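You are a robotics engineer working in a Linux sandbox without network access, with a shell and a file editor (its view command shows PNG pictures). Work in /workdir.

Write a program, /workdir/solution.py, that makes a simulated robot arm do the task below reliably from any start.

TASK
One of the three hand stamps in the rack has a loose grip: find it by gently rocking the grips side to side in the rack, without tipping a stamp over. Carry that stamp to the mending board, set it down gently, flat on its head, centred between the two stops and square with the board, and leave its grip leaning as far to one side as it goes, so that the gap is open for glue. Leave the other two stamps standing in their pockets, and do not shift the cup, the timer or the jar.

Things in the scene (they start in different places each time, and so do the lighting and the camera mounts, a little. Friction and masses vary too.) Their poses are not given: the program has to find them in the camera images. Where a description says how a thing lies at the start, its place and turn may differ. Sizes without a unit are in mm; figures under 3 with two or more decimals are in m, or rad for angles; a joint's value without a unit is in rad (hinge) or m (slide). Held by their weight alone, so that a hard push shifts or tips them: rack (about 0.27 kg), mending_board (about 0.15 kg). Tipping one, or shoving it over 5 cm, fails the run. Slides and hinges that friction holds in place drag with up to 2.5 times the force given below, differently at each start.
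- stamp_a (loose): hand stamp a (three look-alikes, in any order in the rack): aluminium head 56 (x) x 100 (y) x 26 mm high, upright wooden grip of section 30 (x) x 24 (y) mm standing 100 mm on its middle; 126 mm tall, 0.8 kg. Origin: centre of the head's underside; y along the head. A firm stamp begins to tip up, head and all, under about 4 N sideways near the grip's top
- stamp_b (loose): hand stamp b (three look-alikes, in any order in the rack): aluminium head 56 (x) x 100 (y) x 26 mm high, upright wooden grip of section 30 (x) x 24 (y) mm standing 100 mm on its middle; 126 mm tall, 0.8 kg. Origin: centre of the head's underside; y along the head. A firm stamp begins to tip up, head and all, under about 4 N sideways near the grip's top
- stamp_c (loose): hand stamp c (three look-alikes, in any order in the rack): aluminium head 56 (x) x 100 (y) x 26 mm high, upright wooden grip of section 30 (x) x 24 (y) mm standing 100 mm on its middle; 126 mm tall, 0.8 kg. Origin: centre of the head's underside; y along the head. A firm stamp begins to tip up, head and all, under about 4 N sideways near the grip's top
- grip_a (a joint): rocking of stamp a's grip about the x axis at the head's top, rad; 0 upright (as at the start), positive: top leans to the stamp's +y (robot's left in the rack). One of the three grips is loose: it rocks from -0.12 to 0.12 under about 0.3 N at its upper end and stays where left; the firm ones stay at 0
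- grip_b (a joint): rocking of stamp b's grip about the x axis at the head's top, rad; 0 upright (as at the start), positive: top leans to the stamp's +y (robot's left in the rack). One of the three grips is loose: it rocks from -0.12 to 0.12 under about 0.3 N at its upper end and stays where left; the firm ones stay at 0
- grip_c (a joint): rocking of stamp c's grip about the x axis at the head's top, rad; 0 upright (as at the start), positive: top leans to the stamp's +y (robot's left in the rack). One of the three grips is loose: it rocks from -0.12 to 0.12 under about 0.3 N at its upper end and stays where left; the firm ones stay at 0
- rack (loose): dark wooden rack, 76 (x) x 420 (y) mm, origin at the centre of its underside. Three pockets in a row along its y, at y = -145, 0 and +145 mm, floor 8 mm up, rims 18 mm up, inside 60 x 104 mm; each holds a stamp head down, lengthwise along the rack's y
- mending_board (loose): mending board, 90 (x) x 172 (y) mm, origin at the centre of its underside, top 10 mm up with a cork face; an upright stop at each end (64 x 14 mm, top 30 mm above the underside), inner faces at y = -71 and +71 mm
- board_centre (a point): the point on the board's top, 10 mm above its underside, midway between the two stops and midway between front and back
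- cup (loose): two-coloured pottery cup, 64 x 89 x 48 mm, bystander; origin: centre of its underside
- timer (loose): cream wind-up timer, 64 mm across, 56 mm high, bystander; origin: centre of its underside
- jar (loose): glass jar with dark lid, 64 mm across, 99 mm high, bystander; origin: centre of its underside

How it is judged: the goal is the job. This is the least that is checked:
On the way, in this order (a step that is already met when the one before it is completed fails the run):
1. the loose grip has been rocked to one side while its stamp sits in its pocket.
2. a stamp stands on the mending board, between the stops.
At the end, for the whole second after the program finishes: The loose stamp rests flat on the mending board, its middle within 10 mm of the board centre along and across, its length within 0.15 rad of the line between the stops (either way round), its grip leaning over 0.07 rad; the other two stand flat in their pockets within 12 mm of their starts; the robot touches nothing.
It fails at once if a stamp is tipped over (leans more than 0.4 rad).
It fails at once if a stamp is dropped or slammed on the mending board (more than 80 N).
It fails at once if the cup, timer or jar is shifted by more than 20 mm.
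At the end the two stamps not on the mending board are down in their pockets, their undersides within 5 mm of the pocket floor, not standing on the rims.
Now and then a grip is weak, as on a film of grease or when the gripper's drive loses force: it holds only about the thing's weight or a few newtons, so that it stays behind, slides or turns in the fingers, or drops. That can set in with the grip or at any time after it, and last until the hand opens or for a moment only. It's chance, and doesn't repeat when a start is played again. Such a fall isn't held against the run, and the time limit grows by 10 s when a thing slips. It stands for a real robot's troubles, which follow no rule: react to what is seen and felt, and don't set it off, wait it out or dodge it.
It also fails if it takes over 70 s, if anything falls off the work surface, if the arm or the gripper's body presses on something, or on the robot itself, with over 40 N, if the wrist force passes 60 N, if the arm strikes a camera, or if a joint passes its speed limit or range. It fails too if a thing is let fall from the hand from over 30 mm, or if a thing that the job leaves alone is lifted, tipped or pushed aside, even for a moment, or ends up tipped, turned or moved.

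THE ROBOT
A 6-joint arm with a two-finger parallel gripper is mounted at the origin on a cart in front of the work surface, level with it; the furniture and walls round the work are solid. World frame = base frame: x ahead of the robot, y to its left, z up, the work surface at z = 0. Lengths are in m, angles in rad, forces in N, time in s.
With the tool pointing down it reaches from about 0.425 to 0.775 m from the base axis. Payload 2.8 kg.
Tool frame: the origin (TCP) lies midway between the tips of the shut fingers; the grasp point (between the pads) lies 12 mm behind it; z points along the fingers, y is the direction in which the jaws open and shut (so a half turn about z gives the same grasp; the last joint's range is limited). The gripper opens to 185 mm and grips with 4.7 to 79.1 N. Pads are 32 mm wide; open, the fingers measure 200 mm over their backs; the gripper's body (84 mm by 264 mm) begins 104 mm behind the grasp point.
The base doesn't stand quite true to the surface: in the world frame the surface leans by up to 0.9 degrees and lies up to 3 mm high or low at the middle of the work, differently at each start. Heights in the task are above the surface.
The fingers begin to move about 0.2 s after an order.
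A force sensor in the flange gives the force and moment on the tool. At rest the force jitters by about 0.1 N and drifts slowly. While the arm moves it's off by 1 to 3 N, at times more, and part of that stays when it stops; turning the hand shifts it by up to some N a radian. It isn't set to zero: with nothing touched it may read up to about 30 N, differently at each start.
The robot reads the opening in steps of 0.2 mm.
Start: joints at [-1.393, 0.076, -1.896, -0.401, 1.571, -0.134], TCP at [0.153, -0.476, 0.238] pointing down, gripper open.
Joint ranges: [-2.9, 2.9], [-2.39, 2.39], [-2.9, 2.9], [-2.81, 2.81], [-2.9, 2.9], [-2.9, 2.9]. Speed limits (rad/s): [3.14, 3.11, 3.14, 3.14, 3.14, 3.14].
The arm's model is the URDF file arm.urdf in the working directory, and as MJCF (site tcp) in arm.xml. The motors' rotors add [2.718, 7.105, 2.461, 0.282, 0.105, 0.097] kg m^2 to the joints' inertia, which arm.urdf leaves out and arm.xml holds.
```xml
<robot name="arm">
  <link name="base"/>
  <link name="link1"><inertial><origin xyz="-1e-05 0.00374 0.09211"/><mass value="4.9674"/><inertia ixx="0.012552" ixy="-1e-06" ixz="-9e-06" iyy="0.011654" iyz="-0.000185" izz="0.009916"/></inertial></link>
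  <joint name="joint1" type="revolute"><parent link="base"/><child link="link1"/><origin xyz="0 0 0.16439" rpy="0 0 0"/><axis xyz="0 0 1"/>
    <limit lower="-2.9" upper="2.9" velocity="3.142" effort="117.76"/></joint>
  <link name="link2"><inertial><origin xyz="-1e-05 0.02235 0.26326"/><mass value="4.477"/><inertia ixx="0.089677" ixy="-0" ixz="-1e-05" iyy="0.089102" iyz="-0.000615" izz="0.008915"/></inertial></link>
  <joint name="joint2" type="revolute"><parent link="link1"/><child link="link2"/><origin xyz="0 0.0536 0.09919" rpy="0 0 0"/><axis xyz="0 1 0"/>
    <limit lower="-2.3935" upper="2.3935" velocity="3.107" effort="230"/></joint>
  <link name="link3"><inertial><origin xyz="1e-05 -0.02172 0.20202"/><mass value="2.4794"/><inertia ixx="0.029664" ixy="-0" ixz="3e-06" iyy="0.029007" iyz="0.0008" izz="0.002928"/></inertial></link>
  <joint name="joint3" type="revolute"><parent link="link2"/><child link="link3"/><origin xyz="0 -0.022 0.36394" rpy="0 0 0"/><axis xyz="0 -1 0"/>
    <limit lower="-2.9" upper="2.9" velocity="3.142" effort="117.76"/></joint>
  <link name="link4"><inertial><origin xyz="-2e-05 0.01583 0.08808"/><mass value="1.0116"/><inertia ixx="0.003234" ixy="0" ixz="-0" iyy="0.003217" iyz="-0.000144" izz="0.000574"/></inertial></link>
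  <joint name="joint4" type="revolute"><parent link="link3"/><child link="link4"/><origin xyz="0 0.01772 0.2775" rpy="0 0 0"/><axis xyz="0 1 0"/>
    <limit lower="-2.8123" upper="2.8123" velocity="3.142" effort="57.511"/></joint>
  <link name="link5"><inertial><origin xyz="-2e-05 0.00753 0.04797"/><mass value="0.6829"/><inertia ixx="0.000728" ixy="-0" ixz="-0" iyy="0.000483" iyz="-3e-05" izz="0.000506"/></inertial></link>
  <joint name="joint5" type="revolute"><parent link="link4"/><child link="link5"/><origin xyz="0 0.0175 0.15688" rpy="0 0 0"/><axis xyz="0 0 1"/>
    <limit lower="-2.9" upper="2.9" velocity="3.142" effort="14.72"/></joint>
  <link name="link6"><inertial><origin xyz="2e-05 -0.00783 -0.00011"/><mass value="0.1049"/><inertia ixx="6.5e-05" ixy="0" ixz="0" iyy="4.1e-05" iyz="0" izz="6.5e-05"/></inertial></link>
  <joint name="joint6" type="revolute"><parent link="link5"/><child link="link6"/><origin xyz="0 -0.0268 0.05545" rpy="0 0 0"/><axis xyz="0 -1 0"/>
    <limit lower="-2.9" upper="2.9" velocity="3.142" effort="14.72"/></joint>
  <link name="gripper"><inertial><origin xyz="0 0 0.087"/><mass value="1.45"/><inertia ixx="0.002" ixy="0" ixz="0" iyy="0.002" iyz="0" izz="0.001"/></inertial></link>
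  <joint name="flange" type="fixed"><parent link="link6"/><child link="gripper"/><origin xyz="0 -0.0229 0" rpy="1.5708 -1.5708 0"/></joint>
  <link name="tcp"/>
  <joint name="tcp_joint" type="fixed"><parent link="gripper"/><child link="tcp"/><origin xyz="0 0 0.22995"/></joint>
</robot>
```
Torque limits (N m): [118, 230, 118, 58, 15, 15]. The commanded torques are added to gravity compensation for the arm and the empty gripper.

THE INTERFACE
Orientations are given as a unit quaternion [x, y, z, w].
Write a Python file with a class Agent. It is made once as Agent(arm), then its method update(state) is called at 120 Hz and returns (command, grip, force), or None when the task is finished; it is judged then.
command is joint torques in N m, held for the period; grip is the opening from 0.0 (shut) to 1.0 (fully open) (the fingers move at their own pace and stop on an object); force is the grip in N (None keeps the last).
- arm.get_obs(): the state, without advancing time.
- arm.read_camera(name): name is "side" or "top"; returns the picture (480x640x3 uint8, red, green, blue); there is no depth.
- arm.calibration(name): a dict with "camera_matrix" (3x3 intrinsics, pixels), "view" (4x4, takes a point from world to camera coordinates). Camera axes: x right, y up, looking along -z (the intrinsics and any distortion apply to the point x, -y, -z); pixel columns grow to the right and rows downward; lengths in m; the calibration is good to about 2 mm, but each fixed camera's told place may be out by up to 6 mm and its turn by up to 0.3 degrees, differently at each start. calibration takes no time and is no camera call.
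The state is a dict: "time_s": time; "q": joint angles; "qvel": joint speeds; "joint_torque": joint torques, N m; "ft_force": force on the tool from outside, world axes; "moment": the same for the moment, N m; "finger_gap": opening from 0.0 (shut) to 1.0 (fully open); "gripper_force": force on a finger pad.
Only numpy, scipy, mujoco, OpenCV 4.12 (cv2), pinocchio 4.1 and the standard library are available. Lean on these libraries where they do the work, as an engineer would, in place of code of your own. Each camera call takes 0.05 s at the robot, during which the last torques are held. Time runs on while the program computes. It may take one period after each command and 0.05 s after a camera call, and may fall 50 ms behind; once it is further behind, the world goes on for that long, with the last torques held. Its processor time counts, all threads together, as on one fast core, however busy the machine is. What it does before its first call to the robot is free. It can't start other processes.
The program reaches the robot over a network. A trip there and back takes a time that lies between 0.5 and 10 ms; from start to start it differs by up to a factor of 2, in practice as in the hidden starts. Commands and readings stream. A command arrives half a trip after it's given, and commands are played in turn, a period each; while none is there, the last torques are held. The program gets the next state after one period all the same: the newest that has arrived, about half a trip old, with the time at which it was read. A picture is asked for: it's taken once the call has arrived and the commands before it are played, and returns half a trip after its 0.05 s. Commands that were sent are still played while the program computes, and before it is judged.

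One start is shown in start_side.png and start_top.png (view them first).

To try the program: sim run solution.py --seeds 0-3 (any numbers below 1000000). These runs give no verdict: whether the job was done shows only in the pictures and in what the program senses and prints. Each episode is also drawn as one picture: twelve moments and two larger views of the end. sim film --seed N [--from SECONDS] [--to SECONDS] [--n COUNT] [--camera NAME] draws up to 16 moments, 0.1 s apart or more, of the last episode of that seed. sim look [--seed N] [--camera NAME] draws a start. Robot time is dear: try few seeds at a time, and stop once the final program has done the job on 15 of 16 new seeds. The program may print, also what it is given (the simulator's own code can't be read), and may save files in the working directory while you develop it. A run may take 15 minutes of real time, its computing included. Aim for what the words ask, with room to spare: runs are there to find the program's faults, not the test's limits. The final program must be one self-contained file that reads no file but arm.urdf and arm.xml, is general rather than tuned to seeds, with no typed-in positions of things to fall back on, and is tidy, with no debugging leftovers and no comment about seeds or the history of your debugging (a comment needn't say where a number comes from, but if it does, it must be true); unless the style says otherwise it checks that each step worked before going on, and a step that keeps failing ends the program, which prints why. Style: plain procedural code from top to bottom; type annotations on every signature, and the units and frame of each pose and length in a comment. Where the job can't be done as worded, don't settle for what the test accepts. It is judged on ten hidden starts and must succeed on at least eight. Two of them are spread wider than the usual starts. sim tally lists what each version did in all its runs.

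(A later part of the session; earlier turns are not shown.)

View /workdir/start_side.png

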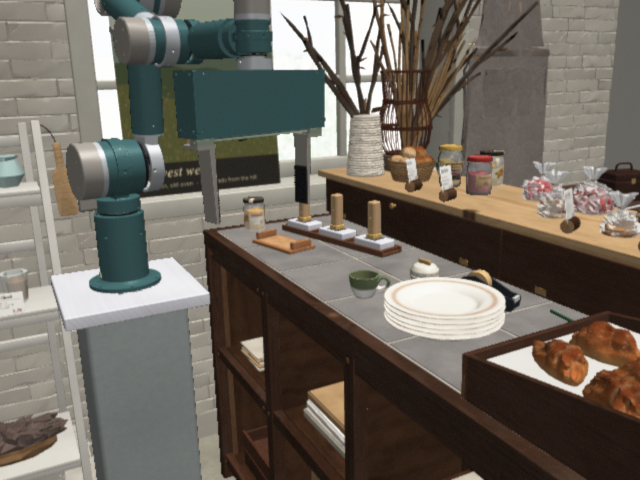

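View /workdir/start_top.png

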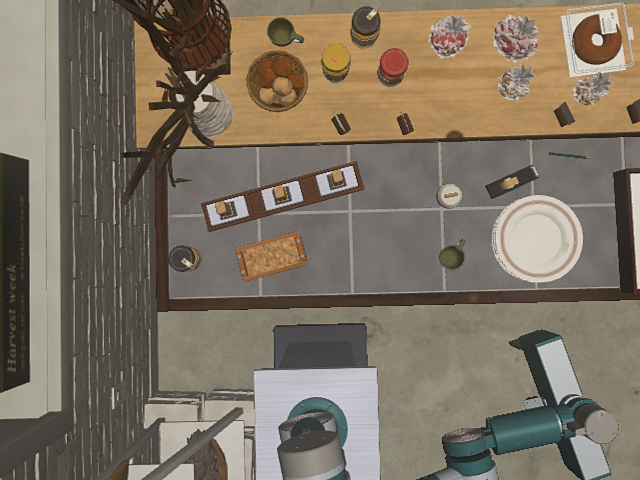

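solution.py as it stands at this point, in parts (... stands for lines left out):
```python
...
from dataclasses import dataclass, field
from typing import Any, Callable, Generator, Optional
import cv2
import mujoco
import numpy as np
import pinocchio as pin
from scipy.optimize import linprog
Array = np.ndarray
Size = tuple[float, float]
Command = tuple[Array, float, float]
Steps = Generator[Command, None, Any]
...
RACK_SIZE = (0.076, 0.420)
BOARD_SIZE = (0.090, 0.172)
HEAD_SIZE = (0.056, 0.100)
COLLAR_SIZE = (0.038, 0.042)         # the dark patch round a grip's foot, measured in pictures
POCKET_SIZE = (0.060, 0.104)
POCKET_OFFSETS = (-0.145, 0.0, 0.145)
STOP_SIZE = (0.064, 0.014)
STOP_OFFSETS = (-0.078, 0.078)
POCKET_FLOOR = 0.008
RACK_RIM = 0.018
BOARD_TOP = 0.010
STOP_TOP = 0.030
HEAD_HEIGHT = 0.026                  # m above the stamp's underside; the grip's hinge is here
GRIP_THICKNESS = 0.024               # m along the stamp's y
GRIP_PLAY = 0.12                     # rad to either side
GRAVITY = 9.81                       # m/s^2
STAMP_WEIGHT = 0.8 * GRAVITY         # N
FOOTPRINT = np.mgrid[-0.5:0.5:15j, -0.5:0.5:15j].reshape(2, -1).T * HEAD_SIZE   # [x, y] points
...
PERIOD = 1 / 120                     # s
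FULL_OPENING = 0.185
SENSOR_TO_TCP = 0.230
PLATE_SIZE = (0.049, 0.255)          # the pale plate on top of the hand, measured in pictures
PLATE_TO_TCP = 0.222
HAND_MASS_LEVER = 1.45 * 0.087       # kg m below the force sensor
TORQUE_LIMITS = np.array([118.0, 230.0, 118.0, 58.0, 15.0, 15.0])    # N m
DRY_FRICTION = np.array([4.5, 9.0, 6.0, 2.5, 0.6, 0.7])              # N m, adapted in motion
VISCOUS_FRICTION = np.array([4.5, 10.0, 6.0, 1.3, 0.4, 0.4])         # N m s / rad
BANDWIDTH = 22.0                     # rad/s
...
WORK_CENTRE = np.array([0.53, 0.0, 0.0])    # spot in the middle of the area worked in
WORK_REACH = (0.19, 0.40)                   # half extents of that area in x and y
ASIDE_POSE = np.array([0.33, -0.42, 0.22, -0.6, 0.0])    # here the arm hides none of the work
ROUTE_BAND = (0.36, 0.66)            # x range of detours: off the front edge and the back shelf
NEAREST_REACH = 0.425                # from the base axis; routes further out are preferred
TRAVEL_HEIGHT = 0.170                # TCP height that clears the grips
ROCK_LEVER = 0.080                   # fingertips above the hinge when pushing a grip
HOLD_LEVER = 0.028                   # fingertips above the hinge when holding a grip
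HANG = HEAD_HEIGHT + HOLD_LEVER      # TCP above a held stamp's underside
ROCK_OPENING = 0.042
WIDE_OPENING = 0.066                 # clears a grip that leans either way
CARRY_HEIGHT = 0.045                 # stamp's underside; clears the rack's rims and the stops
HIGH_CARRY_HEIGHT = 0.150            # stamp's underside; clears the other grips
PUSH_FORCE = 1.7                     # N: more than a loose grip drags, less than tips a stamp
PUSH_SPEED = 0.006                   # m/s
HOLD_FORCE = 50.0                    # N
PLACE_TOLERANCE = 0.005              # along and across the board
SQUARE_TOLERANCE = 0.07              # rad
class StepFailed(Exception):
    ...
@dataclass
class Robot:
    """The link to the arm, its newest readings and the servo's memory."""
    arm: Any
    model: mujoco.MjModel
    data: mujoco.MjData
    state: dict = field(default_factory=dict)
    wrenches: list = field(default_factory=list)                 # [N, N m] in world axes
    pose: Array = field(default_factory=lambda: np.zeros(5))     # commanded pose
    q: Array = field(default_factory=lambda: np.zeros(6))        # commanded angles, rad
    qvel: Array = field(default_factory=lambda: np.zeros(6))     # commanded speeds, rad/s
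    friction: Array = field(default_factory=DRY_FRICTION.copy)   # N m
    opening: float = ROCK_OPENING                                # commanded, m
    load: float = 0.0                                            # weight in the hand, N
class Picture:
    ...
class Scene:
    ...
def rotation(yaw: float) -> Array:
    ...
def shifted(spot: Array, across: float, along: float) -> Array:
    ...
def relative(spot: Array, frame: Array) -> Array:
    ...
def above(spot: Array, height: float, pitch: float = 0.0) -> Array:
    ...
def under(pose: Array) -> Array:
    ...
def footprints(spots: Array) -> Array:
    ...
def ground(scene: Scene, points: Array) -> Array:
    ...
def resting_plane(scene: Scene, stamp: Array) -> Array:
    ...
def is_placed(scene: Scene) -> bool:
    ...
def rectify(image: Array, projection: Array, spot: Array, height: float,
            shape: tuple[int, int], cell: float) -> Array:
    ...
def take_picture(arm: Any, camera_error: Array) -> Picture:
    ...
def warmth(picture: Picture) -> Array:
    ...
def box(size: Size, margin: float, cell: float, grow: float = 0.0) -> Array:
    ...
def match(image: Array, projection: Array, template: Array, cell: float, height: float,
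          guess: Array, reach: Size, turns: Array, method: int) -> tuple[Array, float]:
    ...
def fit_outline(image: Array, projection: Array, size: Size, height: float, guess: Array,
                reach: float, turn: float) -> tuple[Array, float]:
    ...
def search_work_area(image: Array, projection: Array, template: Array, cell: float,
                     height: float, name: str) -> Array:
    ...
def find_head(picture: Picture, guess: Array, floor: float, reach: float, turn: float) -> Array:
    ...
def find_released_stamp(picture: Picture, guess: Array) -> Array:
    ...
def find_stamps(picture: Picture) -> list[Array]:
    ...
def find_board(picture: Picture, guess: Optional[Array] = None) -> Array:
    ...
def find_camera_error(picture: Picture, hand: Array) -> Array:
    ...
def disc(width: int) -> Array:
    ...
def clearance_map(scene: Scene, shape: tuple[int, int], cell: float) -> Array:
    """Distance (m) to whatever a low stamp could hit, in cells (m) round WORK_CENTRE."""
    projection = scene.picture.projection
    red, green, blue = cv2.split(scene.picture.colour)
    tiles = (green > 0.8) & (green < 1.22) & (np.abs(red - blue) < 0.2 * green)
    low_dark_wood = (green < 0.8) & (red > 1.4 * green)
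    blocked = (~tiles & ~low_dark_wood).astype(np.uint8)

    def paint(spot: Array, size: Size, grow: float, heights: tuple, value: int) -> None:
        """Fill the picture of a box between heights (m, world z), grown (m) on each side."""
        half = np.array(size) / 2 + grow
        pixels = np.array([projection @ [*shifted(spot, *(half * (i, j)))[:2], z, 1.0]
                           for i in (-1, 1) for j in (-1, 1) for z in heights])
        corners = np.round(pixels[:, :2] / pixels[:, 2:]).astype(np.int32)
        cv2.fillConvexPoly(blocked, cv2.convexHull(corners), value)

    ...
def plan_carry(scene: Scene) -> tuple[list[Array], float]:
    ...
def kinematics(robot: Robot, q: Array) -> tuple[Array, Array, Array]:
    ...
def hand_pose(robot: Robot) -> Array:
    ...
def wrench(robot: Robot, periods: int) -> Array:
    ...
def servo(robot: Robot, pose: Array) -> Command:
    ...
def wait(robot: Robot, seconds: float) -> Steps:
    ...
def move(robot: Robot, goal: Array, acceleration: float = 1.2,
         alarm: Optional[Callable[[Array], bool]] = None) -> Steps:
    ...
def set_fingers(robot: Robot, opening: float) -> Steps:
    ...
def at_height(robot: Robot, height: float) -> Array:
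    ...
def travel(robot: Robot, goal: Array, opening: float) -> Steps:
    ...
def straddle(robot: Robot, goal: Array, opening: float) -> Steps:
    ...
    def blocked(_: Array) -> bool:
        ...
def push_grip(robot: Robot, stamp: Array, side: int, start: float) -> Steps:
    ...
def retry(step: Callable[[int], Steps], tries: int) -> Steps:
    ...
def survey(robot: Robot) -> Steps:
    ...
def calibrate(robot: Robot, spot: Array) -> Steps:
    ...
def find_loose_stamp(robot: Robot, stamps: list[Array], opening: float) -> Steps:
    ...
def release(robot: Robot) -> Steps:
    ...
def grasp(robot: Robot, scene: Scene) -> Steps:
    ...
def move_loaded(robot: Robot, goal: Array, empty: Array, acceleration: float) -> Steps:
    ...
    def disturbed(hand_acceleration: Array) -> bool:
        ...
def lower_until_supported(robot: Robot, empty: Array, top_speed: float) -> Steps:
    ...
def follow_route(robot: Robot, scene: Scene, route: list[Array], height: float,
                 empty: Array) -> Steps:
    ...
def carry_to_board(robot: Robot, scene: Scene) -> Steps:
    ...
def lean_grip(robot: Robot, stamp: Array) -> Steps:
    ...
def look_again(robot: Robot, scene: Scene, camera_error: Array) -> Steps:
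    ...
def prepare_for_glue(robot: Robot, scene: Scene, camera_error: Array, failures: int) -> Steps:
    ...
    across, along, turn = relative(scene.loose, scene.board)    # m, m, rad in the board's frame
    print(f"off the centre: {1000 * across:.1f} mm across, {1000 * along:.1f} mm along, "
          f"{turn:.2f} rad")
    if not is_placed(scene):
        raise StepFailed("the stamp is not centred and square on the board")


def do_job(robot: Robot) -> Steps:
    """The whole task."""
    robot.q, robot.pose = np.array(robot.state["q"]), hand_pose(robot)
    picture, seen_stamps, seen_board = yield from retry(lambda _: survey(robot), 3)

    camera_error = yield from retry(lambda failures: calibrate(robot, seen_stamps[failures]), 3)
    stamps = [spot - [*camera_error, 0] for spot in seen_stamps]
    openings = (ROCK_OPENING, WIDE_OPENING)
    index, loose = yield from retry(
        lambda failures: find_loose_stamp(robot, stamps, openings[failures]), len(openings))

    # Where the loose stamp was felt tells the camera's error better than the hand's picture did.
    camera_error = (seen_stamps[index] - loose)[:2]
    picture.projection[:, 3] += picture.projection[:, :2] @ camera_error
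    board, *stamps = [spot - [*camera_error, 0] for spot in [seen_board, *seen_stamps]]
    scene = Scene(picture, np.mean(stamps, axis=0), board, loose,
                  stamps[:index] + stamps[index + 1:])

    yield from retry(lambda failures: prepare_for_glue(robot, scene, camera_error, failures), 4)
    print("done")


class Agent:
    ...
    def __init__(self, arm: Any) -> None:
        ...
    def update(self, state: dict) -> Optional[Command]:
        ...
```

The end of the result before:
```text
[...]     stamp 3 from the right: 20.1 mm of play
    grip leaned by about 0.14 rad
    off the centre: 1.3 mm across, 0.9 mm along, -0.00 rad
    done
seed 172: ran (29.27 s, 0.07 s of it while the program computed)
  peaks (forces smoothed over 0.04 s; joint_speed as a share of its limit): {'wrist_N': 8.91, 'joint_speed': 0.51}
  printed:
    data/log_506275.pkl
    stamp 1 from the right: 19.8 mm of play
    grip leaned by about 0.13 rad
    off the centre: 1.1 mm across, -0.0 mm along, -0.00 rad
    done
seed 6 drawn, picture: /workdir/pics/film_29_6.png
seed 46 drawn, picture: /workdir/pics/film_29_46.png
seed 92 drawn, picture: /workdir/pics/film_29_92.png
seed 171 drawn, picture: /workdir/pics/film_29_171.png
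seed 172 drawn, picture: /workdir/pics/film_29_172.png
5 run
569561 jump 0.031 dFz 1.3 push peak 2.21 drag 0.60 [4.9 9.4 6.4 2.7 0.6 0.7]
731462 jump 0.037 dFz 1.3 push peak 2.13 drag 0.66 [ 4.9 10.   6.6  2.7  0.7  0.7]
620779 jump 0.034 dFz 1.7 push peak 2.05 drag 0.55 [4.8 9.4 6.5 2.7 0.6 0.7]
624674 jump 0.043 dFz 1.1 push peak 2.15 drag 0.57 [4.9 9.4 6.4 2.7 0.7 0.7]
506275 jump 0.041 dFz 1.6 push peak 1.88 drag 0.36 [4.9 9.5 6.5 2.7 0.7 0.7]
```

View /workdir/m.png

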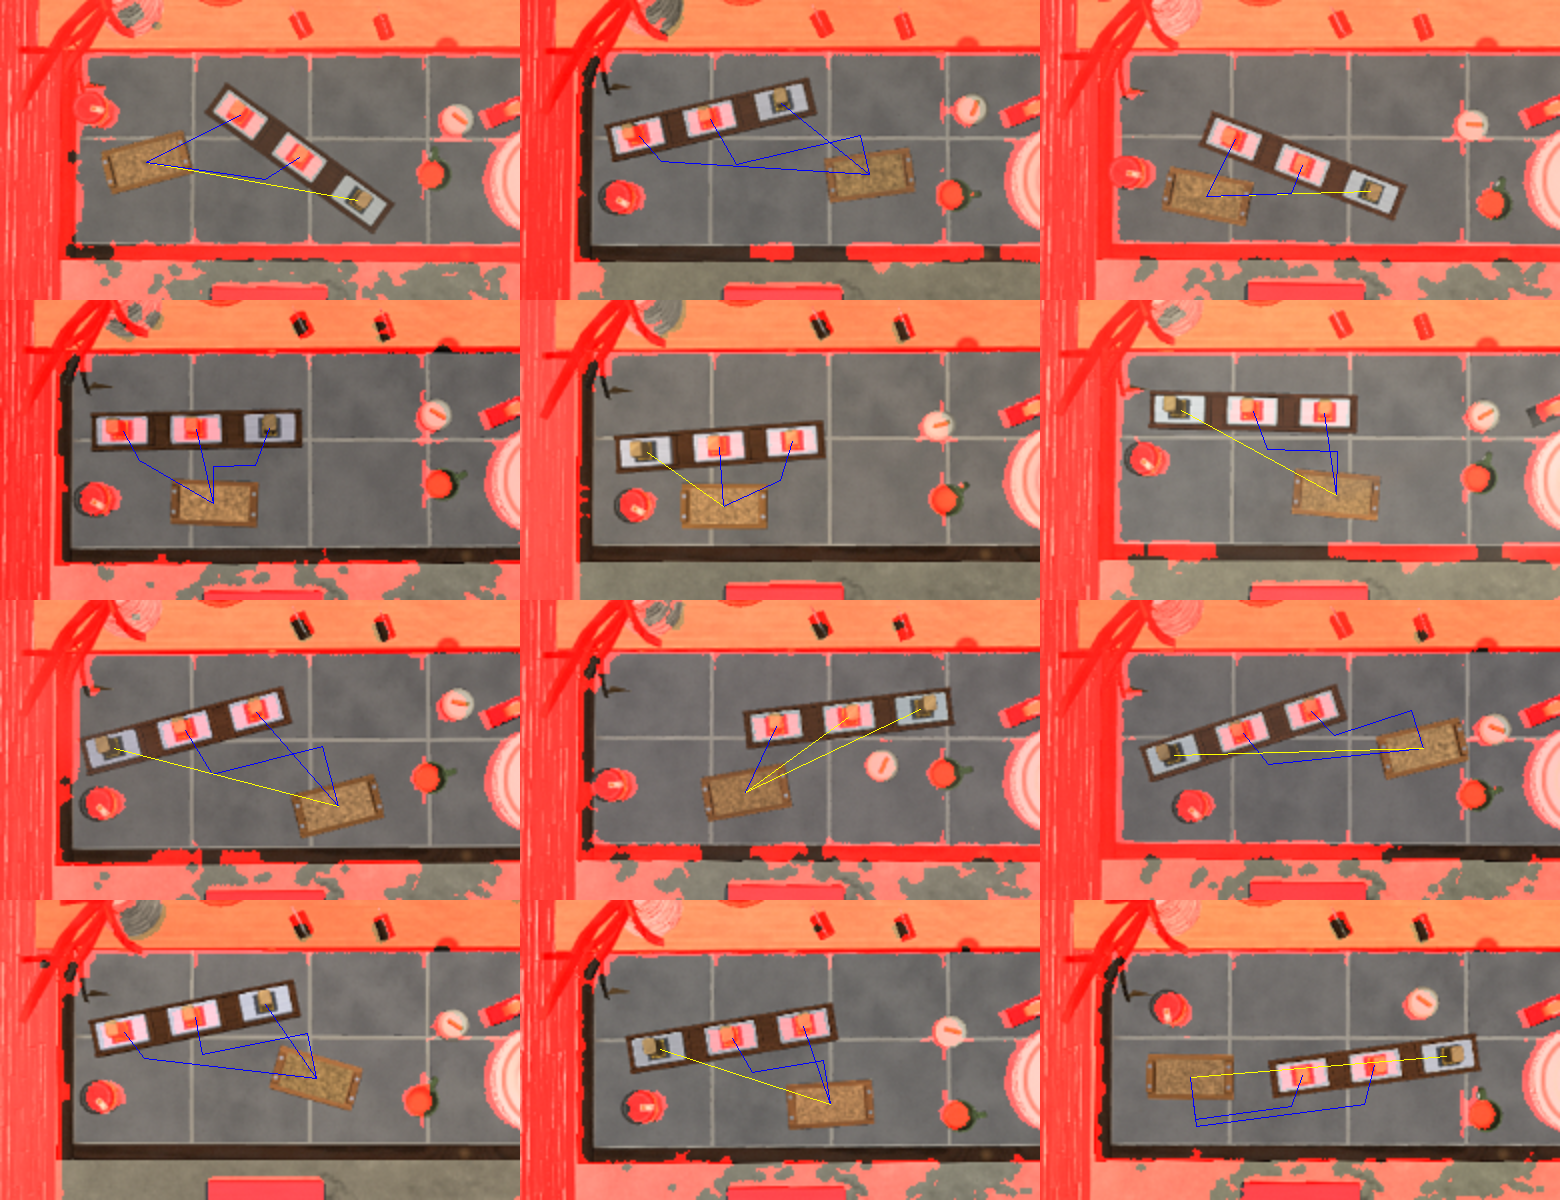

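```bash
cd /workdir; cat ed.py - > edit6.py <<'E'
rep('''    print("done")
''','''    check_firm_stamps(scene)
    print("done")
''')
rep('def do_job(','''def check_firm_stamps(scene: Scene) -> None:
    """Check in the latest picture that the two firm stamps stand where they stood."""
    seen = [find_head(scene.picture, stamp, POCKET_FLOOR, 0.014, 0.03) for stamp in scene.firm]
    shift = np.linalg.norm(np.subtract(seen, scene.firm)[:, :2], axis=1).max()    # m
    print(f"the firm stamps are within {1000 * shift:.1f} mm of their starts")
    if shift > 0.007:
        raise StepFailed("a firm stamp is no longer down in its pocket")


def do_job(''')
rep('heights: tuple, value: int) -> None:','heights: tuple[float, ...],\n              value: int) -> None:')
rep('wrenches: list = field(default_factory=list)                 #','wrenches: list[Array] = field(default_factory=list)          #')
open('solution.py','w').write(s)
E
python3 edit6.py; sed -n 1,400p solution.py
```

```bash
cd /workdir; sleep 1; sed -n '400,$p' solution.py; awk 'length>100' solution.py
```

```text
"""Find the stamp with the loose grip, stand it on the mending board and lean its grip.

Units are m, rad, N and s. A "pose" is [x, y, z, yaw, pitch] of the TCP (pitch 0: pointing down)
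and a "spot" is [x, y, yaw] of a thing; both are in the world frame unless a comment says not.
At yaw 0 the jaws, and the long side of a thing, lie along world y. Sizes are (across, along).
Each step is a generator that yields one command per control period; do_job is the story.
"""
from dataclasses import dataclass, field
from typing import Any, Callable, Generator, Optional

import cv2
import mujoco
import numpy as np
import pinocchio as pin
from scipy.optimize import linprog

Array = np.ndarray
Size = tuple[float, float]
Command = tuple[Array, float, float]
Steps = Generator[Command, None, Any]

# The things: sizes in m in their own frames, heights in m above the work surface.
RACK_SIZE = (0.076, 0.420)
BOARD_SIZE = (0.090, 0.172)
HEAD_SIZE = (0.056, 0.100)
COLLAR_SIZE = (0.038, 0.042)         # the dark patch round a grip's foot, measured in pictures
POCKET_SIZE = (0.060, 0.104)
POCKET_OFFSETS = (-0.145, 0.0, 0.145)
STOP_SIZE = (0.064, 0.014)
STOP_OFFSETS = (-0.078, 0.078)
POCKET_FLOOR = 0.008
RACK_RIM = 0.018
BOARD_TOP = 0.010
STOP_TOP = 0.030
HEAD_HEIGHT = 0.026                  # m above the stamp's underside; the grip's hinge is here
GRIP_THICKNESS = 0.024               # m along the stamp's y
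GRIP_PLAY = 0.12                     # rad to either side
GRAVITY = 9.81                       # m/s^2
STAMP_WEIGHT = 0.8 * GRAVITY         # N
FOOTPRINT = np.mgrid[-0.5:0.5:15j, -0.5:0.5:15j].reshape(2, -1).T * HEAD_SIZE   # [x, y] points

# The robot: lengths in m in the tool frame.
PERIOD = 1 / 120                     # s
FULL_OPENING = 0.185
SENSOR_TO_TCP = 0.230
PLATE_SIZE = (0.049, 0.255)          # the pale plate on top of the hand, measured in pictures
PLATE_TO_TCP = 0.222
HAND_MASS_LEVER = 1.45 * 0.087       # kg m below the force sensor
TORQUE_LIMITS = np.array([118.0, 230.0, 118.0, 58.0, 15.0, 15.0])    # N m
DRY_FRICTION = np.array([4.5, 9.0, 6.0, 2.5, 0.6, 0.7])              # N m, adapted in motion
VISCOUS_FRICTION = np.array([4.5, 10.0, 6.0, 1.3, 0.4, 0.4])         # N m s / rad
BANDWIDTH = 22.0                     # rad/s

# The plan: lengths in m, world frame.
WORK_CENTRE = np.array([0.53, 0.0, 0.0])    # spot in the middle of the area worked in
WORK_REACH = (0.19, 0.40)                   # half extents of that area in x and y
ASIDE_POSE = np.array([0.33, -0.42, 0.22, -0.6, 0.0])    # here the arm hides none of the work
ROUTE_BAND = (0.36, 0.66)            # x range of detours: off the front edge and the back shelf
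NEAREST_REACH = 0.425                # from the base axis; routes further out are preferred
TRAVEL_HEIGHT = 0.170                # TCP height that clears the grips
ROCK_LEVER = 0.080                   # fingertips above the hinge when pushing a grip
HOLD_LEVER = 0.028                   # fingertips above the hinge when holding a grip
HANG = HEAD_HEIGHT + HOLD_LEVER      # TCP above a held stamp's underside
ROCK_OPENING = 0.042
WIDE_OPENING = 0.066                 # clears a grip that leans either way
CARRY_HEIGHT = 0.045                 # stamp's underside; clears the rack's rims and the stops
HIGH_CARRY_HEIGHT = 0.150            # stamp's underside; clears the other grips
PUSH_FORCE = 1.7                     # N: more than a loose grip drags, less than tips a stamp
PUSH_SPEED = 0.006                   # m/s
HOLD_FORCE = 50.0                    # N
PLACE_TOLERANCE = 0.005              # along and across the board
SQUARE_TOLERANCE = 0.07              # rad


class StepFailed(Exception):
    """A step did not work and the job cannot go on."""


@dataclass
class Robot:
    """The link to the arm, its newest readings and the servo's memory."""
    arm: Any
    model: mujoco.MjModel
    data: mujoco.MjData
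    state: dict = field(default_factory=dict)
    wrenches: list[Array] = field(default_factory=list)          # [N, N m] in world axes
    pose: Array = field(default_factory=lambda: np.zeros(5))     # commanded pose
    q: Array = field(default_factory=lambda: np.zeros(6))        # commanded angles, rad
    qvel: Array = field(default_factory=lambda: np.zeros(6))     # commanded speeds, rad/s
    friction: Array = field(default_factory=DRY_FRICTION.copy)   # N m
    opening: float = ROCK_OPENING                                # commanded, m
    load: float = 0.0                                            # weight in the hand, N


@dataclass
class Picture:
    """A picture from the top camera."""
    colour: Array        # red, green, blue as multiples of the bare work surface's
    projection: Array    # 3x4, world point in m to pixel


@dataclass
class Scene:
    """The latest picture and the spots of the things in it."""
    picture: Picture
    rack: Array
    board: Array
    loose: Array
    firm: list[Array]


# ---------------------------------------------------------------- geometry

def rotation(yaw: float) -> Array:
    """The 2x2 matrix of a turn by yaw (rad)."""
    return np.array([[np.cos(yaw), -np.sin(yaw)], [np.sin(yaw), np.cos(yaw)]])


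def shifted(spot: Array, across: float, along: float) -> Array:
    """The spot moved by across and along (m) in its own frame."""
    return np.append(spot[:2] + rotation(spot[2]) @ [across, along], spot[2])


def relative(spot: Array, frame: Array) -> Array:
    """The spot as [across m, along m, yaw rad] in the frame of another spot."""
    return np.append(rotation(-frame[2]) @ (spot[:2] - frame[:2]), spot[2] - frame[2])


def above(spot: Array, height: float, pitch: float = 0.0) -> Array:
    """The pose over a spot with the TCP at a height (m, world z) and a pitch (rad)."""
    return np.array([spot[0], spot[1], height, spot[2], pitch])


def under(pose: Array) -> Array:
    """The spot under a pose."""
    return pose[[0, 1, 3]]


def footprints(spots: Array) -> Array:
    """For each of n spots, the [x, y] points (m, world) under a stamp's head there."""
    return spots[:, None, :2] + np.einsum("ijs,pj->spi", rotation(spots[:, 2]), FOOTPRINT)


def ground(scene: Scene, points: Array) -> Array:
    """The height (m above the surface) of rack, board or surface at [x, y] points (m, world)."""
    pocket = np.add(POCKET_SIZE, 0.006)    # m, widened by what the camera may be out
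    layers = [(scene.rack, RACK_SIZE, RACK_RIM), (scene.board, BOARD_SIZE, BOARD_TOP)]
    layers += [(shifted(scene.rack, 0.0, y), pocket, POCKET_FLOOR) for y in POCKET_OFFSETS]
    layers += [(shifted(scene.board, 0.0, y), STOP_SIZE, STOP_TOP) for y in STOP_OFFSETS]
    heights = np.zeros(points.shape[:-1])
    for spot, size, top in layers:
        local = np.abs((points - spot[:2]) @ rotation(spot[2]))
        heights[(local[..., 0] < size[0] / 2) & (local[..., 1] < size[1] / 2)] = top
    return heights


def resting_plane(scene: Scene, stamp: Array) -> Array:
    """How a stamp's underside lies at a spot: as low as the ground under it allows.

    Returns [slope along its x, slope along its y, height of its middle in m above the surface].
    """
    heights = ground(scene, footprints(stamp[None])[0])
    terms = np.column_stack([FOOTPRINT, np.ones(len(FOOTPRINT))])
    return linprog([0, 0, 1], -terms, -heights, bounds=[(-0.4, 0.4), (-0.4, 0.4), (0, None)]).x


def is_placed(scene: Scene) -> bool:
    """Whether the loose stamp stands centred on the board and square with it."""
    off = np.abs(relative(scene.loose, scene.board))
    return bool(max(off[:2]) < PLACE_TOLERANCE and off[2] < SQUARE_TOLERANCE)


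# ---------------------------------------------------------------- seeing

def rectify(image: Array, projection: Array, spot: Array, height: float,
            shape: tuple[int, int], cell: float) -> Array:
    """The level plane at a height (m, world z) round a spot, in cells of the given size (m).

    Rows run along the spot's x and columns along its y.
    """
    axes = rotation(spot[2]) * cell
    corner = spot[:2] - axes @ (np.array(shape) - 1) / 2
    to_world = np.vstack([np.column_stack([axes[:, ::-1], corner]), [0, 0, height], [0, 0, 1]])
    return cv2.warpPerspective(image, projection @ to_world, shape[::-1],
                               flags=cv2.INTER_LINEAR | cv2.WARP_INVERSE_MAP)


def take_picture(arm: Any, camera_error: Array) -> Picture:
    """Read the top camera; camera_error is [x, y] (m, world), seen minus true position."""
    calibration = arm.calibration("top")
    projection = (np.array(calibration["camera_matrix"]) @ np.diag([1.0, -1.0, -1.0])
                  @ np.array(calibration["view"])[:3])
    projection[:, 3] += projection[:, :2] @ camera_error
    colour = arm.read_camera("top").astype(np.float32)
    surface = rectify(colour, projection, WORK_CENTRE, 0.0, (34, 70), 0.01)
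    return Picture(colour / np.median(surface, axis=(0, 1)), projection)


def warmth(picture: Picture) -> Array:
    """Per pixel, 0 for grey up to 1 for the brown or orange of wood and cork."""
    red, blue = picture.colour[..., 0], picture.colour[..., 2]
    return np.clip((red - blue) / (red + blue + 0.05) / 0.3, 0, 1)


def box(size: Size, margin: float, cell: float, grow: float = 0.0) -> Array:
    """A picture of a rectangle, grown on each side, with a margin round it (all in m)."""
    covers = []
    for length in size:
        count = round((length + 2 * margin) / cell)
        distance = np.abs(np.arange(count) - (count - 1) / 2)
        covers.append(np.clip((length / 2 + grow) / cell - distance + 0.5, 0, 1))
    return np.outer(*covers).astype(np.float32)


def match(image: Array, projection: Array, template: Array, cell: float, height: float,
          guess: Array, reach: Size, turns: Array, method: int) -> tuple[Array, float]:
    """The spot and score of a template's best fit at a height (m, world z).

    It is sought within reach (m, in the guess's frame) and at the given turns (rad) from guess.
    """
    slack = np.round(np.array(reach) / cell).astype(int)
    shape = tuple(int(n) for n in template.shape + 2 * slack)
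    best_spot, best_score = guess, -np.inf
    for turn in turns:
        frame = guess + [0, 0, turn]
        patch = rectify(image, projection, frame, height, shape, cell)
        _, score, _, peak = cv2.minMaxLoc(cv2.matchTemplate(patch, template, method))
        if score > best_score:
            best_spot, best_score = shifted(frame, *((peak[::-1] - slack) * cell)), score
    return best_spot, best_score


def fit_outline(image: Array, projection: Array, size: Size, height: float, guess: Array,
                reach: float, turn: float) -> tuple[Array, float]:
    """The spot and mean edge contrast of a bright rectangle at a height (m, world z).

    It is sought within reach (m) and turn (rad) of guess.
    """
    cell, band = 0.001, 0.004    # m
    inner = box(size, band, cell) - box(size, band, cell, -band)
    outer = 1 - box(size, band, cell)
    template = inner / inner.sum() - outer / outer.sum()
    return match(image, projection, template, cell, height, guess, (reach, reach),
                 np.arange(-turn, turn + 0.001, 0.01), cv2.TM_CCORR)


def search_work_area(image: Array, projection: Array, template: Array, cell: float,
                     height: float, name: str) -> Array:
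    """The rough spot of a template (cell in m) anywhere in the work, at a height (m, world z)."""
    best_spot, best_score = WORK_CENTRE, 0.0
    side = int(np.hypot(*template.shape))
    slack = np.round(np.array(WORK_REACH) / cell).astype(int)
    area = rectify(image, projection, WORK_CENTRE, height,
                   tuple(int(n) for n in side + 2 * slack), cell)
    template = template - template.mean()
    template /= np.sum(template ** 2)
    middle = (np.array(template.shape[::-1]) - 1) / 2
    for yaw in np.arange(-1.2, 1.21, 0.06):
        warp = cv2.getRotationMatrix2D(tuple(middle), np.degrees(yaw), 1.0)
        warp[:, 2] += (side - 1) / 2 - middle
        turned = cv2.warpAffine(template, warp, (side, side))
        _, score, _, peak = cv2.minMaxLoc(cv2.matchTemplate(area, turned, cv2.TM_CCORR))
        if score > best_score:
            best_spot, best_score = WORK_CENTRE + [*((peak[::-1] - slack) * cell), yaw], score
    if best_score < 0.45:
        raise StepFailed(f"the {name} is not to be seen")
    return best_spot


def find_head(picture: Picture, guess: Array, floor: float, reach: float, turn: float) -> Array:
    """The spot of a stamp standing on floor (m, world z), within reach (m) and turn of guess."""
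    spot, contrast = fit_outline(picture.colour[..., 2].copy(), picture.projection, HEAD_SIZE,
                                 floor + HEAD_HEIGHT, guess, reach, turn)
    if contrast < 0.12:
        raise StepFailed("a stamp is not to be seen where it should stand")
    return spot


def find_released_stamp(picture: Picture, guess: Array) -> Array:
    """The spot of the stamp that the hand let go of near the spot guess."""
    cell, margin = 0.002, 0.008    # m
    collar_margins = (np.subtract(HEAD_SIZE, COLLAR_SIZE) / 2 + margin) / cell
    rows, columns = np.round(collar_margins).astype(int)
    template = box(HEAD_SIZE, margin, cell)
    template[rows:-rows, columns:-columns] = 0
    pale = np.clip(picture.colour[..., 2], 0.95, 1.35)
    rough, score = match(pale, picture.projection, template, cell, BOARD_TOP + HEAD_HEIGHT, guess,
                         (0.04, 0.05), np.arange(-0.6, 0.61, 0.05), cv2.TM_CCOEFF_NORMED)
    if score < 0.4:
        raise StepFailed("the loose stamp is not to be seen standing where it was let go")
    return find_head(picture, rough, BOARD_TOP, 0.004, 0.06)


def find_stamps(picture: Picture) -> list[Array]:
    """The spots of the three stamps in the rack, from the robot's right to its left."""
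    cell, margin = 0.005, 0.015    # m
    template = box(RACK_SIZE, margin, cell)
    across, along = [(np.arange(n) - (n - 1) / 2) * cell for n in template.shape]
    for offset in POCKET_OFFSETS:
        template[np.ix_(abs(across) < HEAD_SIZE[0] / 2, abs(along - offset) < HEAD_SIZE[1] / 2)] = 0
    dark_wood = warmth(picture) * (picture.colour[..., 1] < 0.65)
    rack = search_work_area(dark_wood, picture.projection, template, cell, RACK_RIM, "rack")
    heads = [find_head(picture, shifted(rack, 0.0, offset), POCKET_FLOOR, 0.014, 0.03)
             for offset in POCKET_OFFSETS]
    row = heads[2][:2] - heads[0][:2]
    if abs(np.linalg.norm(row) - np.ptp(POCKET_OFFSETS)) > 0.012:
        raise StepFailed("the stamps seen do not match the rack's pockets")
    return [np.append(head[:2], np.arctan2(-row[0], row[1])) for head in heads]


def find_board(picture: Picture, guess: Optional[Array] = None) -> Array:
    """The spot of the mending board, near guess if there is one."""
    warm = warmth(picture)
    if guess is None:
        cell, margin = 0.005, 0.015    # m
        light_wood = warm * (picture.colour[..., 1] > 0.65)
        guess = search_work_area(light_wood, picture.projection, box(BOARD_SIZE, margin, cell),
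                                 cell, BOARD_TOP, "mending board")
    spot, contrast = fit_outline(warm, picture.projection, BOARD_SIZE, BOARD_TOP, guess, 0.02, 0.1)
    if contrast < 0.3:
        raise StepFailed("the mending board's outline is not to be seen")
    return spot


def find_camera_error(picture: Picture, hand: Array) -> Array:
    """Seen minus true [x, y] (m, world) of the plate on the hand, which is at the pose given."""
    spot, contrast = fit_outline(picture.colour[..., 0].copy(), picture.projection, PLATE_SIZE,
                                 hand[2] + PLATE_TO_TCP, under(hand), 0.022, 0.0)
    if contrast < 0.15:
        raise StepFailed("the hand is not to be seen from above")
    return spot[:2] - hand[:2]


# ---------------------------------------------------------------- planning the carry

def disc(width: int) -> Array:
    """A round mask of a width in pixels."""
    return cv2.getStructuringElement(cv2.MORPH_ELLIPSE, (width, width))


def clearance_map(scene: Scene, shape: tuple[int, int], cell: float) -> Array:
    """Distance (m) to whatever a low stamp could hit, in cells (m) round WORK_CENTRE."""
    projection = scene.picture.projection
    red, green, blue = cv2.split(scene.picture.colour)
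    tiles = (green > 0.8) & (green < 1.22) & (np.abs(red - blue) < 0.2 * green)
    low_dark_wood = (green < 0.8) & (red > 1.4 * green)
    blocked = (~tiles & ~low_dark_wood).astype(np.uint8)

    def paint(spot: Array, size: Size, grow: float, heights: tuple[float, ...],
              value: int) -> None:
        """Fill the picture of a box between heights (m, world z), grown (m) on each side."""
        half = np.array(size) / 2 + grow
        pixels = np.array([projection @ [*shifted(spot, *(half * (i, j)))[:2], z, 1.0]
                           for i in (-1, 1) for j in (-1, 1) for z in heights])
        corners = np.round(pixels[:, :2] / pixels[:, 2:]).astype(np.int32)
        cv2.fillConvexPoly(blocked, cv2.convexHull(corners), value)

    paint(scene.rack, RACK_SIZE, 0.004, (0.0, RACK_RIM), 0)
    paint(scene.board, BOARD_SIZE, 0.004, (0.0, STOP_TOP), 0)
    paint(scene.loose, HEAD_SIZE, 0.010, (0.0, HEAD_HEIGHT), 0)
    # Drop the thin tile joints and fill the gaps that glass and labels leave in a thing;
    # then keep only thick bodies and what is close to them, such as a handle.
    blocked = cv2.morphologyEx(blocked, cv2.MORPH_OPEN, disc(3))
    blocked = cv2.morphologyEx(blocked, cv2.MORPH_CLOSE, disc(7))
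    blocked &= cv2.dilate(cv2.erode(blocked, disc(15)), disc(35))
    level = CARRY_HEIGHT + HEAD_HEIGHT    # m, world z
    for stamp in scene.firm:
        paint(stamp, HEAD_SIZE, -0.007, (level,), 1)    # the head's rim can be passed over
    free = rectify(1 - blocked, projection, WORK_CENTRE, level, shape, cell)
    return cv2.distanceTransform(free, cv2.DIST_L2, 5) * cell


def plan_carry(scene: Scene) -> tuple[list[Array], float]:
    """The spots the loose stamp passes to the board, and its underside's height (m, world z).

    It goes low, so that it cannot fall far: straight, or out of the row and along it, and if
    possible not over a stop. Only if every such way is blocked does it go over the top.
    """
    shape, cell, wanted = (150, 260), 0.004, 0.024    # cells, m, m of clearance
    clearance = clearance_map(scene, shape, cell)
    rack, board = scene.rack, scene.board
    start, end = relative(scene.loose, rack)[1], relative(board, rack)[1]    # m along the rack
    routes = [[board]]
    for out in (-0.06, -0.075, -0.1, 0.06, 0.075):                           # m across the rack
        for first in (start, start + 0.03 * np.sign(end - start)):
            way_out = shifted(rack, out, first)
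            routes += [[way_out, board], [way_out, shifted(rack, out, end), board]]
    best_plan, best_cost = ([board], HIGH_CARRY_HEIGHT), np.inf
    for route in routes:
        corners = np.array([scene.loose] + route)
        if not all(ROUTE_BAND[0] < spot[0] < ROUTE_BAND[1] for spot in route[:-1]):
            continue
        points = footprints(np.linspace(corners[:-1], corners[1:], 16).reshape(-1, 3))[:, ::2]
        cells = np.round((points - WORK_CENTRE[:2]) / cell + (np.array(shape) - 1) / 2)
        rows, columns = np.clip(cells, 0, np.array(shape) - 1).astype(int).T
        gap = clearance[rows, columns].min()
        legs = np.linalg.norm(np.diff(corners[:, :2], axis=0), axis=1)
        over_stop = (ground(scene, points).max(axis=1) == STOP_TOP).reshape(16, -1).mean(axis=0)
        radius = np.linalg.norm(corners[:, :2], axis=1).min()
        cost = (legs @ (1 + 2 * over_stop) + 0.03 * len(route) + 30 * max(0.0, wanted - gap)
```

```text
        cost = (legs @ (1 + 2 * over_stop) + 0.03 * len(route) + 30 * max(0.0, wanted - gap)
                + 5 * max(0.0, NEAREST_REACH - radius))
        if gap > 0.010 and cost < best_cost:
            best_plan, best_cost = (route, CARRY_HEIGHT), cost
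    return best_plan


# ---------------------------------------------------------------- moving and feeling

def kinematics(robot: Robot, q: Array) -> tuple[Array, Array, Array]:
    """The TCP's position (m), rotation matrix and 6x6 Jacobian in the world at angles q (rad)."""
    robot.data.qpos[:] = q
    mujoco.mj_kinematics(robot.model, robot.data)
    mujoco.mj_comPos(robot.model, robot.data)
    tcp = robot.data.site("tcp")
    jacobian = np.zeros((6, 6))
    mujoco.mj_jacSite(robot.model, robot.data, jacobian[:3], jacobian[3:], tcp.id)
    return tcp.xpos.copy(), tcp.xmat.reshape(3, 3).copy(), jacobian


def hand_pose(robot: Robot) -> Array:
    """The measured pose."""
    position, axes, _ = kinematics(robot, robot.state["q"])
    return np.append(position, pin.rpy.matrixToRpy(axes)[[2, 1]])


def wrench(robot: Robot, periods: int) -> Array:
    """Force (N) and moment (N m) at the sensor in world axes, averaged over the last periods."""
    return np.mean(robot.wrenches[-periods:], axis=0)


def servo(robot: Robot, pose: Array) -> Command:
    """One period of computed-torque control towards a pose close to the last one."""
    axes = pin.rpy.rpyToMatrix(np.pi, pose[4], pose[3])
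    q = robot.q.copy()
    for _ in range(2):
        position, now, jacobian = kinematics(robot, q)
        q += np.linalg.solve(jacobian, np.append(pose[:3] - position, pin.log3(axes @ now.T)))
    qvel = (q - robot.q) / PERIOD
    qacc = np.clip((qvel - robot.qvel) / PERIOD, -8.0, 8.0)
    error = robot.q - robot.state["q"]
    robot.pose, robot.q, robot.qvel = pose, q, qvel

    robot.data.qvel[:] = qvel
    robot.data.qacc[:] = (qacc + BANDWIDTH ** 2 * error
                          + 1.6 * BANDWIDTH * (qvel - robot.state["qvel"]))
    mujoco.mj_inverse(robot.model, robot.data)

    # A joint that lags has more dry friction than assumed; learning that is the integral action.
    sliding = np.tanh((qvel + 2.0 * error) / 0.003)
    robot.friction = np.clip(robot.friction + 400.0 * DRY_FRICTION * error * sliding * PERIOD,
                             0.3 * DRY_FRICTION, 2.0 * DRY_FRICTION)
    torque = (robot.data.qfrc_inverse + robot.friction * sliding + VISCOUS_FRICTION * qvel
              + jacobian[2] * robot.load)
    return np.clip(torque, -TORQUE_LIMITS, TORQUE_LIMITS), robot.opening / FULL_OPENING, HOLD_FORCE


def wait(robot: Robot, seconds: float) -> Steps:
    """Hold the pose."""
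    for _ in range(round(seconds / PERIOD)):
        yield servo(robot, robot.pose)


def move(robot: Robot, goal: Array, acceleration: float = 1.2,
         alarm: Optional[Callable[[Array], bool]] = None) -> Steps:
    """Go straight to the pose goal with minimum jerk and the given peak acceleration (m/s^2).

    If alarm, given the hand's acceleration (m/s^2, world), goes off, brake and return False.
    """
    start, way = robot.pose, goal - robot.pose
    distance = max(np.linalg.norm(way[:3]), 0.15 * np.linalg.norm(way[3:]))    # m; turns as arcs
    count = int(max(0.3, np.sqrt(5.77 * distance / acceleration)) / PERIOD)
    for u in np.arange(1, count + 1) / count:
        step = start + way * u ** 3 * (10 - 15 * u + 6 * u ** 2) - robot.pose
        yield servo(robot, robot.pose + step)
        if alarm and alarm(way[:3] * 60 * u * (1 - u) * (1 - 2 * u) / (count * PERIOD) ** 2):
            for share in np.linspace(0.9, 0.0, 10):
                yield servo(robot, robot.pose + share * step)
            return False
    return True


def set_fingers(robot: Robot, opening: float) -> Steps:
    """Order an opening (m), wait until the fingers stand still and return the opening reached."""
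    robot.opening = opening
    yield from wait(robot, 0.3)
    for _ in range(15):
        before = robot.state["finger_gap"]
        yield from wait(robot, 0.1)
        if abs(robot.state["finger_gap"] - before) * FULL_OPENING < 0.0005:
            break
    return robot.state["finger_gap"] * FULL_OPENING


def at_height(robot: Robot, height: float) -> Array:
    """The commanded pose with another TCP height (m, world z)."""
    return above(under(robot.pose), height, robot.pose[4])


def travel(robot: Robot, goal: Array, opening: float) -> Steps:
    """Raise the empty hand clear of the grips, then go to the pose goal with an opening (m)."""
    if robot.pose[2] < TRAVEL_HEIGHT - 0.001:
        yield from move(robot, at_height(robot, TRAVEL_HEIGHT))
    robot.opening = opening
    yield from move(robot, goal)


def straddle(robot: Robot, goal: Array, opening: float) -> Steps:
    """Bring the fingers, with an opening (m), round a grip to the pose goal."""
    if np.linalg.norm(goal[:2] - robot.pose[:2]) > 0.04:
        yield from travel(robot, above(under(goal), TRAVEL_HEIGHT, goal[4]), opening)
    else:
        if opening != robot.opening:
            yield from set_fingers(robot, opening)
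        yield from move(robot, above(under(goal), robot.pose[2], goal[4]))
    yield from wait(robot, 0.15)
    zero = wrench(robot, 12)

    def blocked(_: Array) -> bool:
        return wrench(robot, 3)[2] - zero[2] > 6.0

    if not (yield from move(robot, goal, 0.4, blocked)):
        yield from move(robot, at_height(robot, TRAVEL_HEIGHT))
        raise StepFailed("the fingers met something on their way down round a grip")


def push_grip(robot: Robot, stamp: Array, side: int, start: float) -> Steps:
    """Push the straddled grip gently to the stamp's +y (side 1) or -y (side -1) until it resists.

    Start is the nearest that the grip's middle can be and the result is where it ended up:
    both in m along the stamp's y, at the height of the fingertips.
    """
    slack = (robot.state["finger_gap"] * FULL_OPENING - GRIP_THICKNESS) / 2
    height = robot.pose[2]
    along = start + side * slack
    yield from move(robot, above(shifted(stamp, 0.0, along), height), 0.4)
    yield from wait(robot, 0.25)
    zero = wrench(robot, 18)
    across = rotation(stamp[2])[:, 0]
    force, speed = 0.0, 0.0
    while force < PUSH_FORCE:
        if side * along > slack + GRIP_PLAY * ROCK_LEVER + 0.012:
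            raise StepFailed("the finger felt no grip where one was seen")
        speed = min(speed + 0.06 * PERIOD, PUSH_SPEED * np.interp(force, [1.0, 1.4], [1.0, 0.3]))
        along += side * speed * PERIOD
        yield servo(robot, above(shifted(stamp, 0.0, along), height))
        # The moment at the wrist shows a push on the fingertips with less noise than the force.
        force = -side * (wrench(robot, 2) - zero)[3:5] @ across / SENSOR_TO_TCP
    reached = relative(under(hand_pose(robot)), stamp)[1] - side * slack
    yield from move(robot, above(shifted(stamp, 0.0, along - side * 0.004), height))
    return reached


# ---------------------------------------------------------------- the steps of the job

def retry(step: Callable[[int], Steps], tries: int) -> Steps:
    """Run a step, telling it how often it has failed, until it works; return its result."""
    for failures in range(tries - 1):
        try:
            return (yield from step(failures))
        except StepFailed as reason:
            print(f"trying again: {reason}")
    return (yield from step(tries - 1))


def survey(robot: Robot) -> Steps:
    """Return a picture, and the spots of the stamps and the board as the camera sees them."""
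    yield from wait(robot, 0.05)
    picture = take_picture(robot.arm, np.zeros(2))
    return picture, find_stamps(picture), find_board(picture)


def calibrate(robot: Robot, spot: Array) -> Steps:
    """Show the hand to the camera over a spot; return seen minus true [x, y] (m, world)."""
    yield from travel(robot, above(spot, TRAVEL_HEIGHT), ROCK_OPENING)
    yield from wait(robot, 0.2)
    return find_camera_error(take_picture(robot.arm, np.zeros(2)), hand_pose(robot))


def find_loose_stamp(robot: Robot, stamps: list[Array], opening: float) -> Steps:
    """Rock the grips in turn with an opening (m); return the loose one's index and felt spot."""
    doubt = (opening - GRIP_THICKNESS) / 2 - 0.003    # m by which a grip may be off its spot
    for index, stamp in enumerate(stamps):
        yield from straddle(robot, above(stamp, POCKET_FLOOR + HEAD_HEIGHT + ROCK_LEVER), opening)
        left = yield from push_grip(robot, stamp, 1, -doubt)
        right = yield from push_grip(robot, stamp, -1, left + 0.004)
        print(f"stamp {index + 1} from the right: {1000 * (left - right):.1f} mm of play")
        if left - right > GRIP_PLAY * ROCK_LEVER:
            return index, shifted(stamp, 0.0, (left + right) / 2)
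    raise StepFailed("none of the three grips rocks")


def release(robot: Robot) -> Steps:
    """Let go of the stamp."""
    robot.load = 0.0
    if (yield from set_fingers(robot, WIDE_OPENING)) < WIDE_OPENING - 0.005:
        raise StepFailed("the fingers did not open")


def grasp(robot: Robot, scene: Scene) -> Steps:
    """Close on the loose stamp's grip, low down; return the wrench felt with the hand empty."""
    slope_x, slope_y, floor = resting_plane(scene, scene.loose)
    spot = shifted(scene.loose, -slope_x * HOLD_LEVER, -slope_y * HOLD_LEVER)
    yield from straddle(robot, above(spot, floor + HANG, -np.arcsin(slope_x)),
                        WIDE_OPENING + 0.15 * abs(slope_y))
    yield from wait(robot, 0.2)
    empty = wrench(robot, 18)
    if abs((yield from set_fingers(robot, 0.0)) - GRIP_THICKNESS) > 0.005:
        yield from release(robot)
        raise StepFailed("the fingers did not close flat on the grip")
    robot.load = STAMP_WEIGHT
    return empty


def move_loaded(robot: Robot, goal: Array, empty: Array, acceleration: float) -> Steps:
    """Take the stamp to the pose goal; stop and return False if it slips or touches anything.

    Empty is the wrench of the empty hand and acceleration the peak in m/s^2.
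    """
    yield from wait(robot, 0.15)
    loaded = wrench(robot, 12)
    weight = empty[2] - loaded[2]
    mass_lever = HAND_MASS_LEVER + weight / GRAVITY * (SENSOR_TO_TCP + HANG - HEAD_HEIGHT / 2)
    moments = [loaded[3:5]] * 30    # N m about world x and y, less what acceleration explains

    def disturbed(hand_acceleration: Array) -> bool:
        inertial = mass_lever * np.array([-hand_acceleration[1], hand_acceleration[0]])
        moments.append(wrench(robot, 1)[3:5] - inertial)
        # The sensor's offset drifts as the hand turns, so only a sudden change is a touch.
        jump = np.linalg.norm(np.mean(moments[-12:], axis=0) - np.mean(moments[-30:-15], axis=0))
        return jump > 0.14 or abs(wrench(robot, 5)[2] - loaded[2]) > 0.55 * weight

    if weight < 0.6 * STAMP_WEIGHT:
        return False
    return (yield from move(robot, goal, acceleration, disturbed))


def lower_until_supported(robot: Robot, empty: Array, top_speed: float) -> Steps:
    """Creep down (m/s) until the hand feels the wrench empty again or must be at the surface."""
    speed = 0.0
    while wrench(robot, 3)[2] < empty[2] - 2.0 and robot.pose[2] > HANG - 0.012:
        speed = min(speed + 0.1 * PERIOD, top_speed)
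        yield servo(robot, at_height(robot, robot.pose[2] - speed * PERIOD))


def follow_route(robot: Robot, scene: Scene, route: list[Array], height: float,
                 empty: Array) -> Steps:
    """Lift the held stamp's underside to height (m, world z) and pass the route's spots.

    Returns whether it arrived. After a slip it is lowered onto what lies below; if it would
    not stand flat there, it is lifted once more rather than let go.
    """
    yield from move(robot, above(scene.loose, height + HANG), 0.25)
    lifted_again = False
    for spot in route:
        while not (yield from move_loaded(robot, above(spot, robot.pose[2]), empty, 0.25)):
            yield from wait(robot, 0.2)
            yield from lower_until_supported(robot, empty, 0.025)
            below = ground(scene, footprints(under(robot.pose)[None]))
            if lifted_again or np.ptp(below) == 0:
                return False
            lifted_again = True
            yield from move(robot, at_height(robot, robot.pose[2] + height - below.max()), 0.25)
    return True


def carry_to_board(robot: Robot, scene: Scene) -> Steps:
    """Pick the loose stamp up and set it down gently on the board's centre."""
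    route, height = plan_carry(scene)
    empty = yield from grasp(robot, scene)
    arrived = yield from follow_route(robot, scene, route, height, empty)
    if arrived:
        just_above = at_height(robot, robot.pose[2] - height + BOARD_TOP + 0.011)
        yield from move_loaded(robot, just_above, empty, 0.1)
    yield from lower_until_supported(robot, empty, 0.012)
    scene.loose = under(hand_pose(robot))
    yield from release(robot)
    if not arrived or abs(robot.pose[2] - HANG - BOARD_TOP) > 0.009:
        raise StepFailed("the stamp slipped in the fingers or touched something on its way")


def lean_grip(robot: Robot, stamp: Array) -> Steps:
    """Push the grip of the stamp standing at a spot on the board over to its stop."""
    yield from straddle(robot, above(stamp, BOARD_TOP + HEAD_HEIGHT + ROCK_LEVER), WIDE_OPENING)
    lean = (yield from push_grip(robot, stamp, 1, -0.003)) / ROCK_LEVER    # rad
    print(f"grip leaned by about {lean:.2f} rad")
    if lean < 0.7 * GRIP_PLAY:
        raise StepFailed("the grip did not lean all the way")


def look_again(robot: Robot, scene: Scene, camera_error: Array) -> Steps:
    """Move the arm out of view and bring the scene up to date; camera_error as for take_picture."""
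    yield from travel(robot, ASIDE_POSE, WIDE_OPENING)
    yield from wait(robot, 0.1)
    scene.picture = take_picture(robot.arm, camera_error)
    scene.loose = find_released_stamp(scene.picture, scene.loose)
    scene.board = find_board(scene.picture, scene.board)


def prepare_for_glue(robot: Robot, scene: Scene, camera_error: Array, failures: int) -> Steps:
    """Get the loose stamp onto the board from wherever it stands, lean its grip and check it."""
    if failures:
        yield from look_again(robot, scene, camera_error)
    if not is_placed(scene):
        yield from carry_to_board(robot, scene)
    yield from lean_grip(robot, scene.loose)
    yield from look_again(robot, scene, camera_error)
    across, along, turn = relative(scene.loose, scene.board)    # m, m, rad in the board's frame
    print(f"off the centre: {1000 * across:.1f} mm across, {1000 * along:.1f} mm along, "
          f"{turn:.2f} rad")
    if not is_placed(scene):
        raise StepFailed("the stamp is not centred and square on the board")


def check_firm_stamps(scene: Scene) -> None:
    """Check in the latest picture that the two firm stamps stand where they stood."""
    seen = [find_head(scene.picture, stamp, POCKET_FLOOR, 0.014, 0.03) for stamp in scene.firm]
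    shift = np.linalg.norm(np.subtract(seen, scene.firm)[:, :2], axis=1).max()    # m
    print(f"the firm stamps are within {1000 * shift:.1f} mm of their starts")
    if shift > 0.007:
        raise StepFailed("a firm stamp is no longer down in its pocket")


def do_job(robot: Robot) -> Steps:
    """The whole task."""
    robot.q, robot.pose = np.array(robot.state["q"]), hand_pose(robot)
    picture, seen_stamps, seen_board = yield from retry(lambda _: survey(robot), 3)

    camera_error = yield from retry(lambda failures: calibrate(robot, seen_stamps[failures]), 3)
    stamps = [spot - [*camera_error, 0] for spot in seen_stamps]
    openings = (ROCK_OPENING, WIDE_OPENING)
    index, loose = yield from retry(
        lambda failures: find_loose_stamp(robot, stamps, openings[failures]), len(openings))

    # Where the loose stamp was felt tells the camera's error better than the hand's picture did.
    camera_error = (seen_stamps[index] - loose)[:2]
    picture.projection[:, 3] += picture.projection[:, :2] @ camera_error
    board, *stamps = [spot - [*camera_error, 0] for spot in [seen_board, *seen_stamps]]
    scene = Scene(picture, np.mean(stamps, axis=0), board, loose,
                  stamps[:index] + stamps[index + 1:])

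    yield from retry(lambda failures: prepare_for_glue(robot, scene, camera_error, failures), 4)
    check_firm_stamps(scene)
    print("done")


class Agent:
    """Feeds the robot's state to do_job and hands back its commands."""

    def __init__(self, arm: Any) -> None:
        cv2.setNumThreads(1)
        model = mujoco.MjModel.from_xml_path("arm.xml")
        model.opt.gravity[:] = 0.0    # the robot compensates its own weight
        self.robot = Robot(arm, model, mujoco.MjData(model))
        self.steps = do_job(self.robot)

    def update(self, state: dict) -> Optional[Command]:
        self.robot.state = state
        self.robot.wrenches.append(np.append(state["ft_force"], state["moment"]))
        try:
            return next(self.steps, None)
        except StepFailed as reason:
            print(f"giving up: {reason}")
            return None
```

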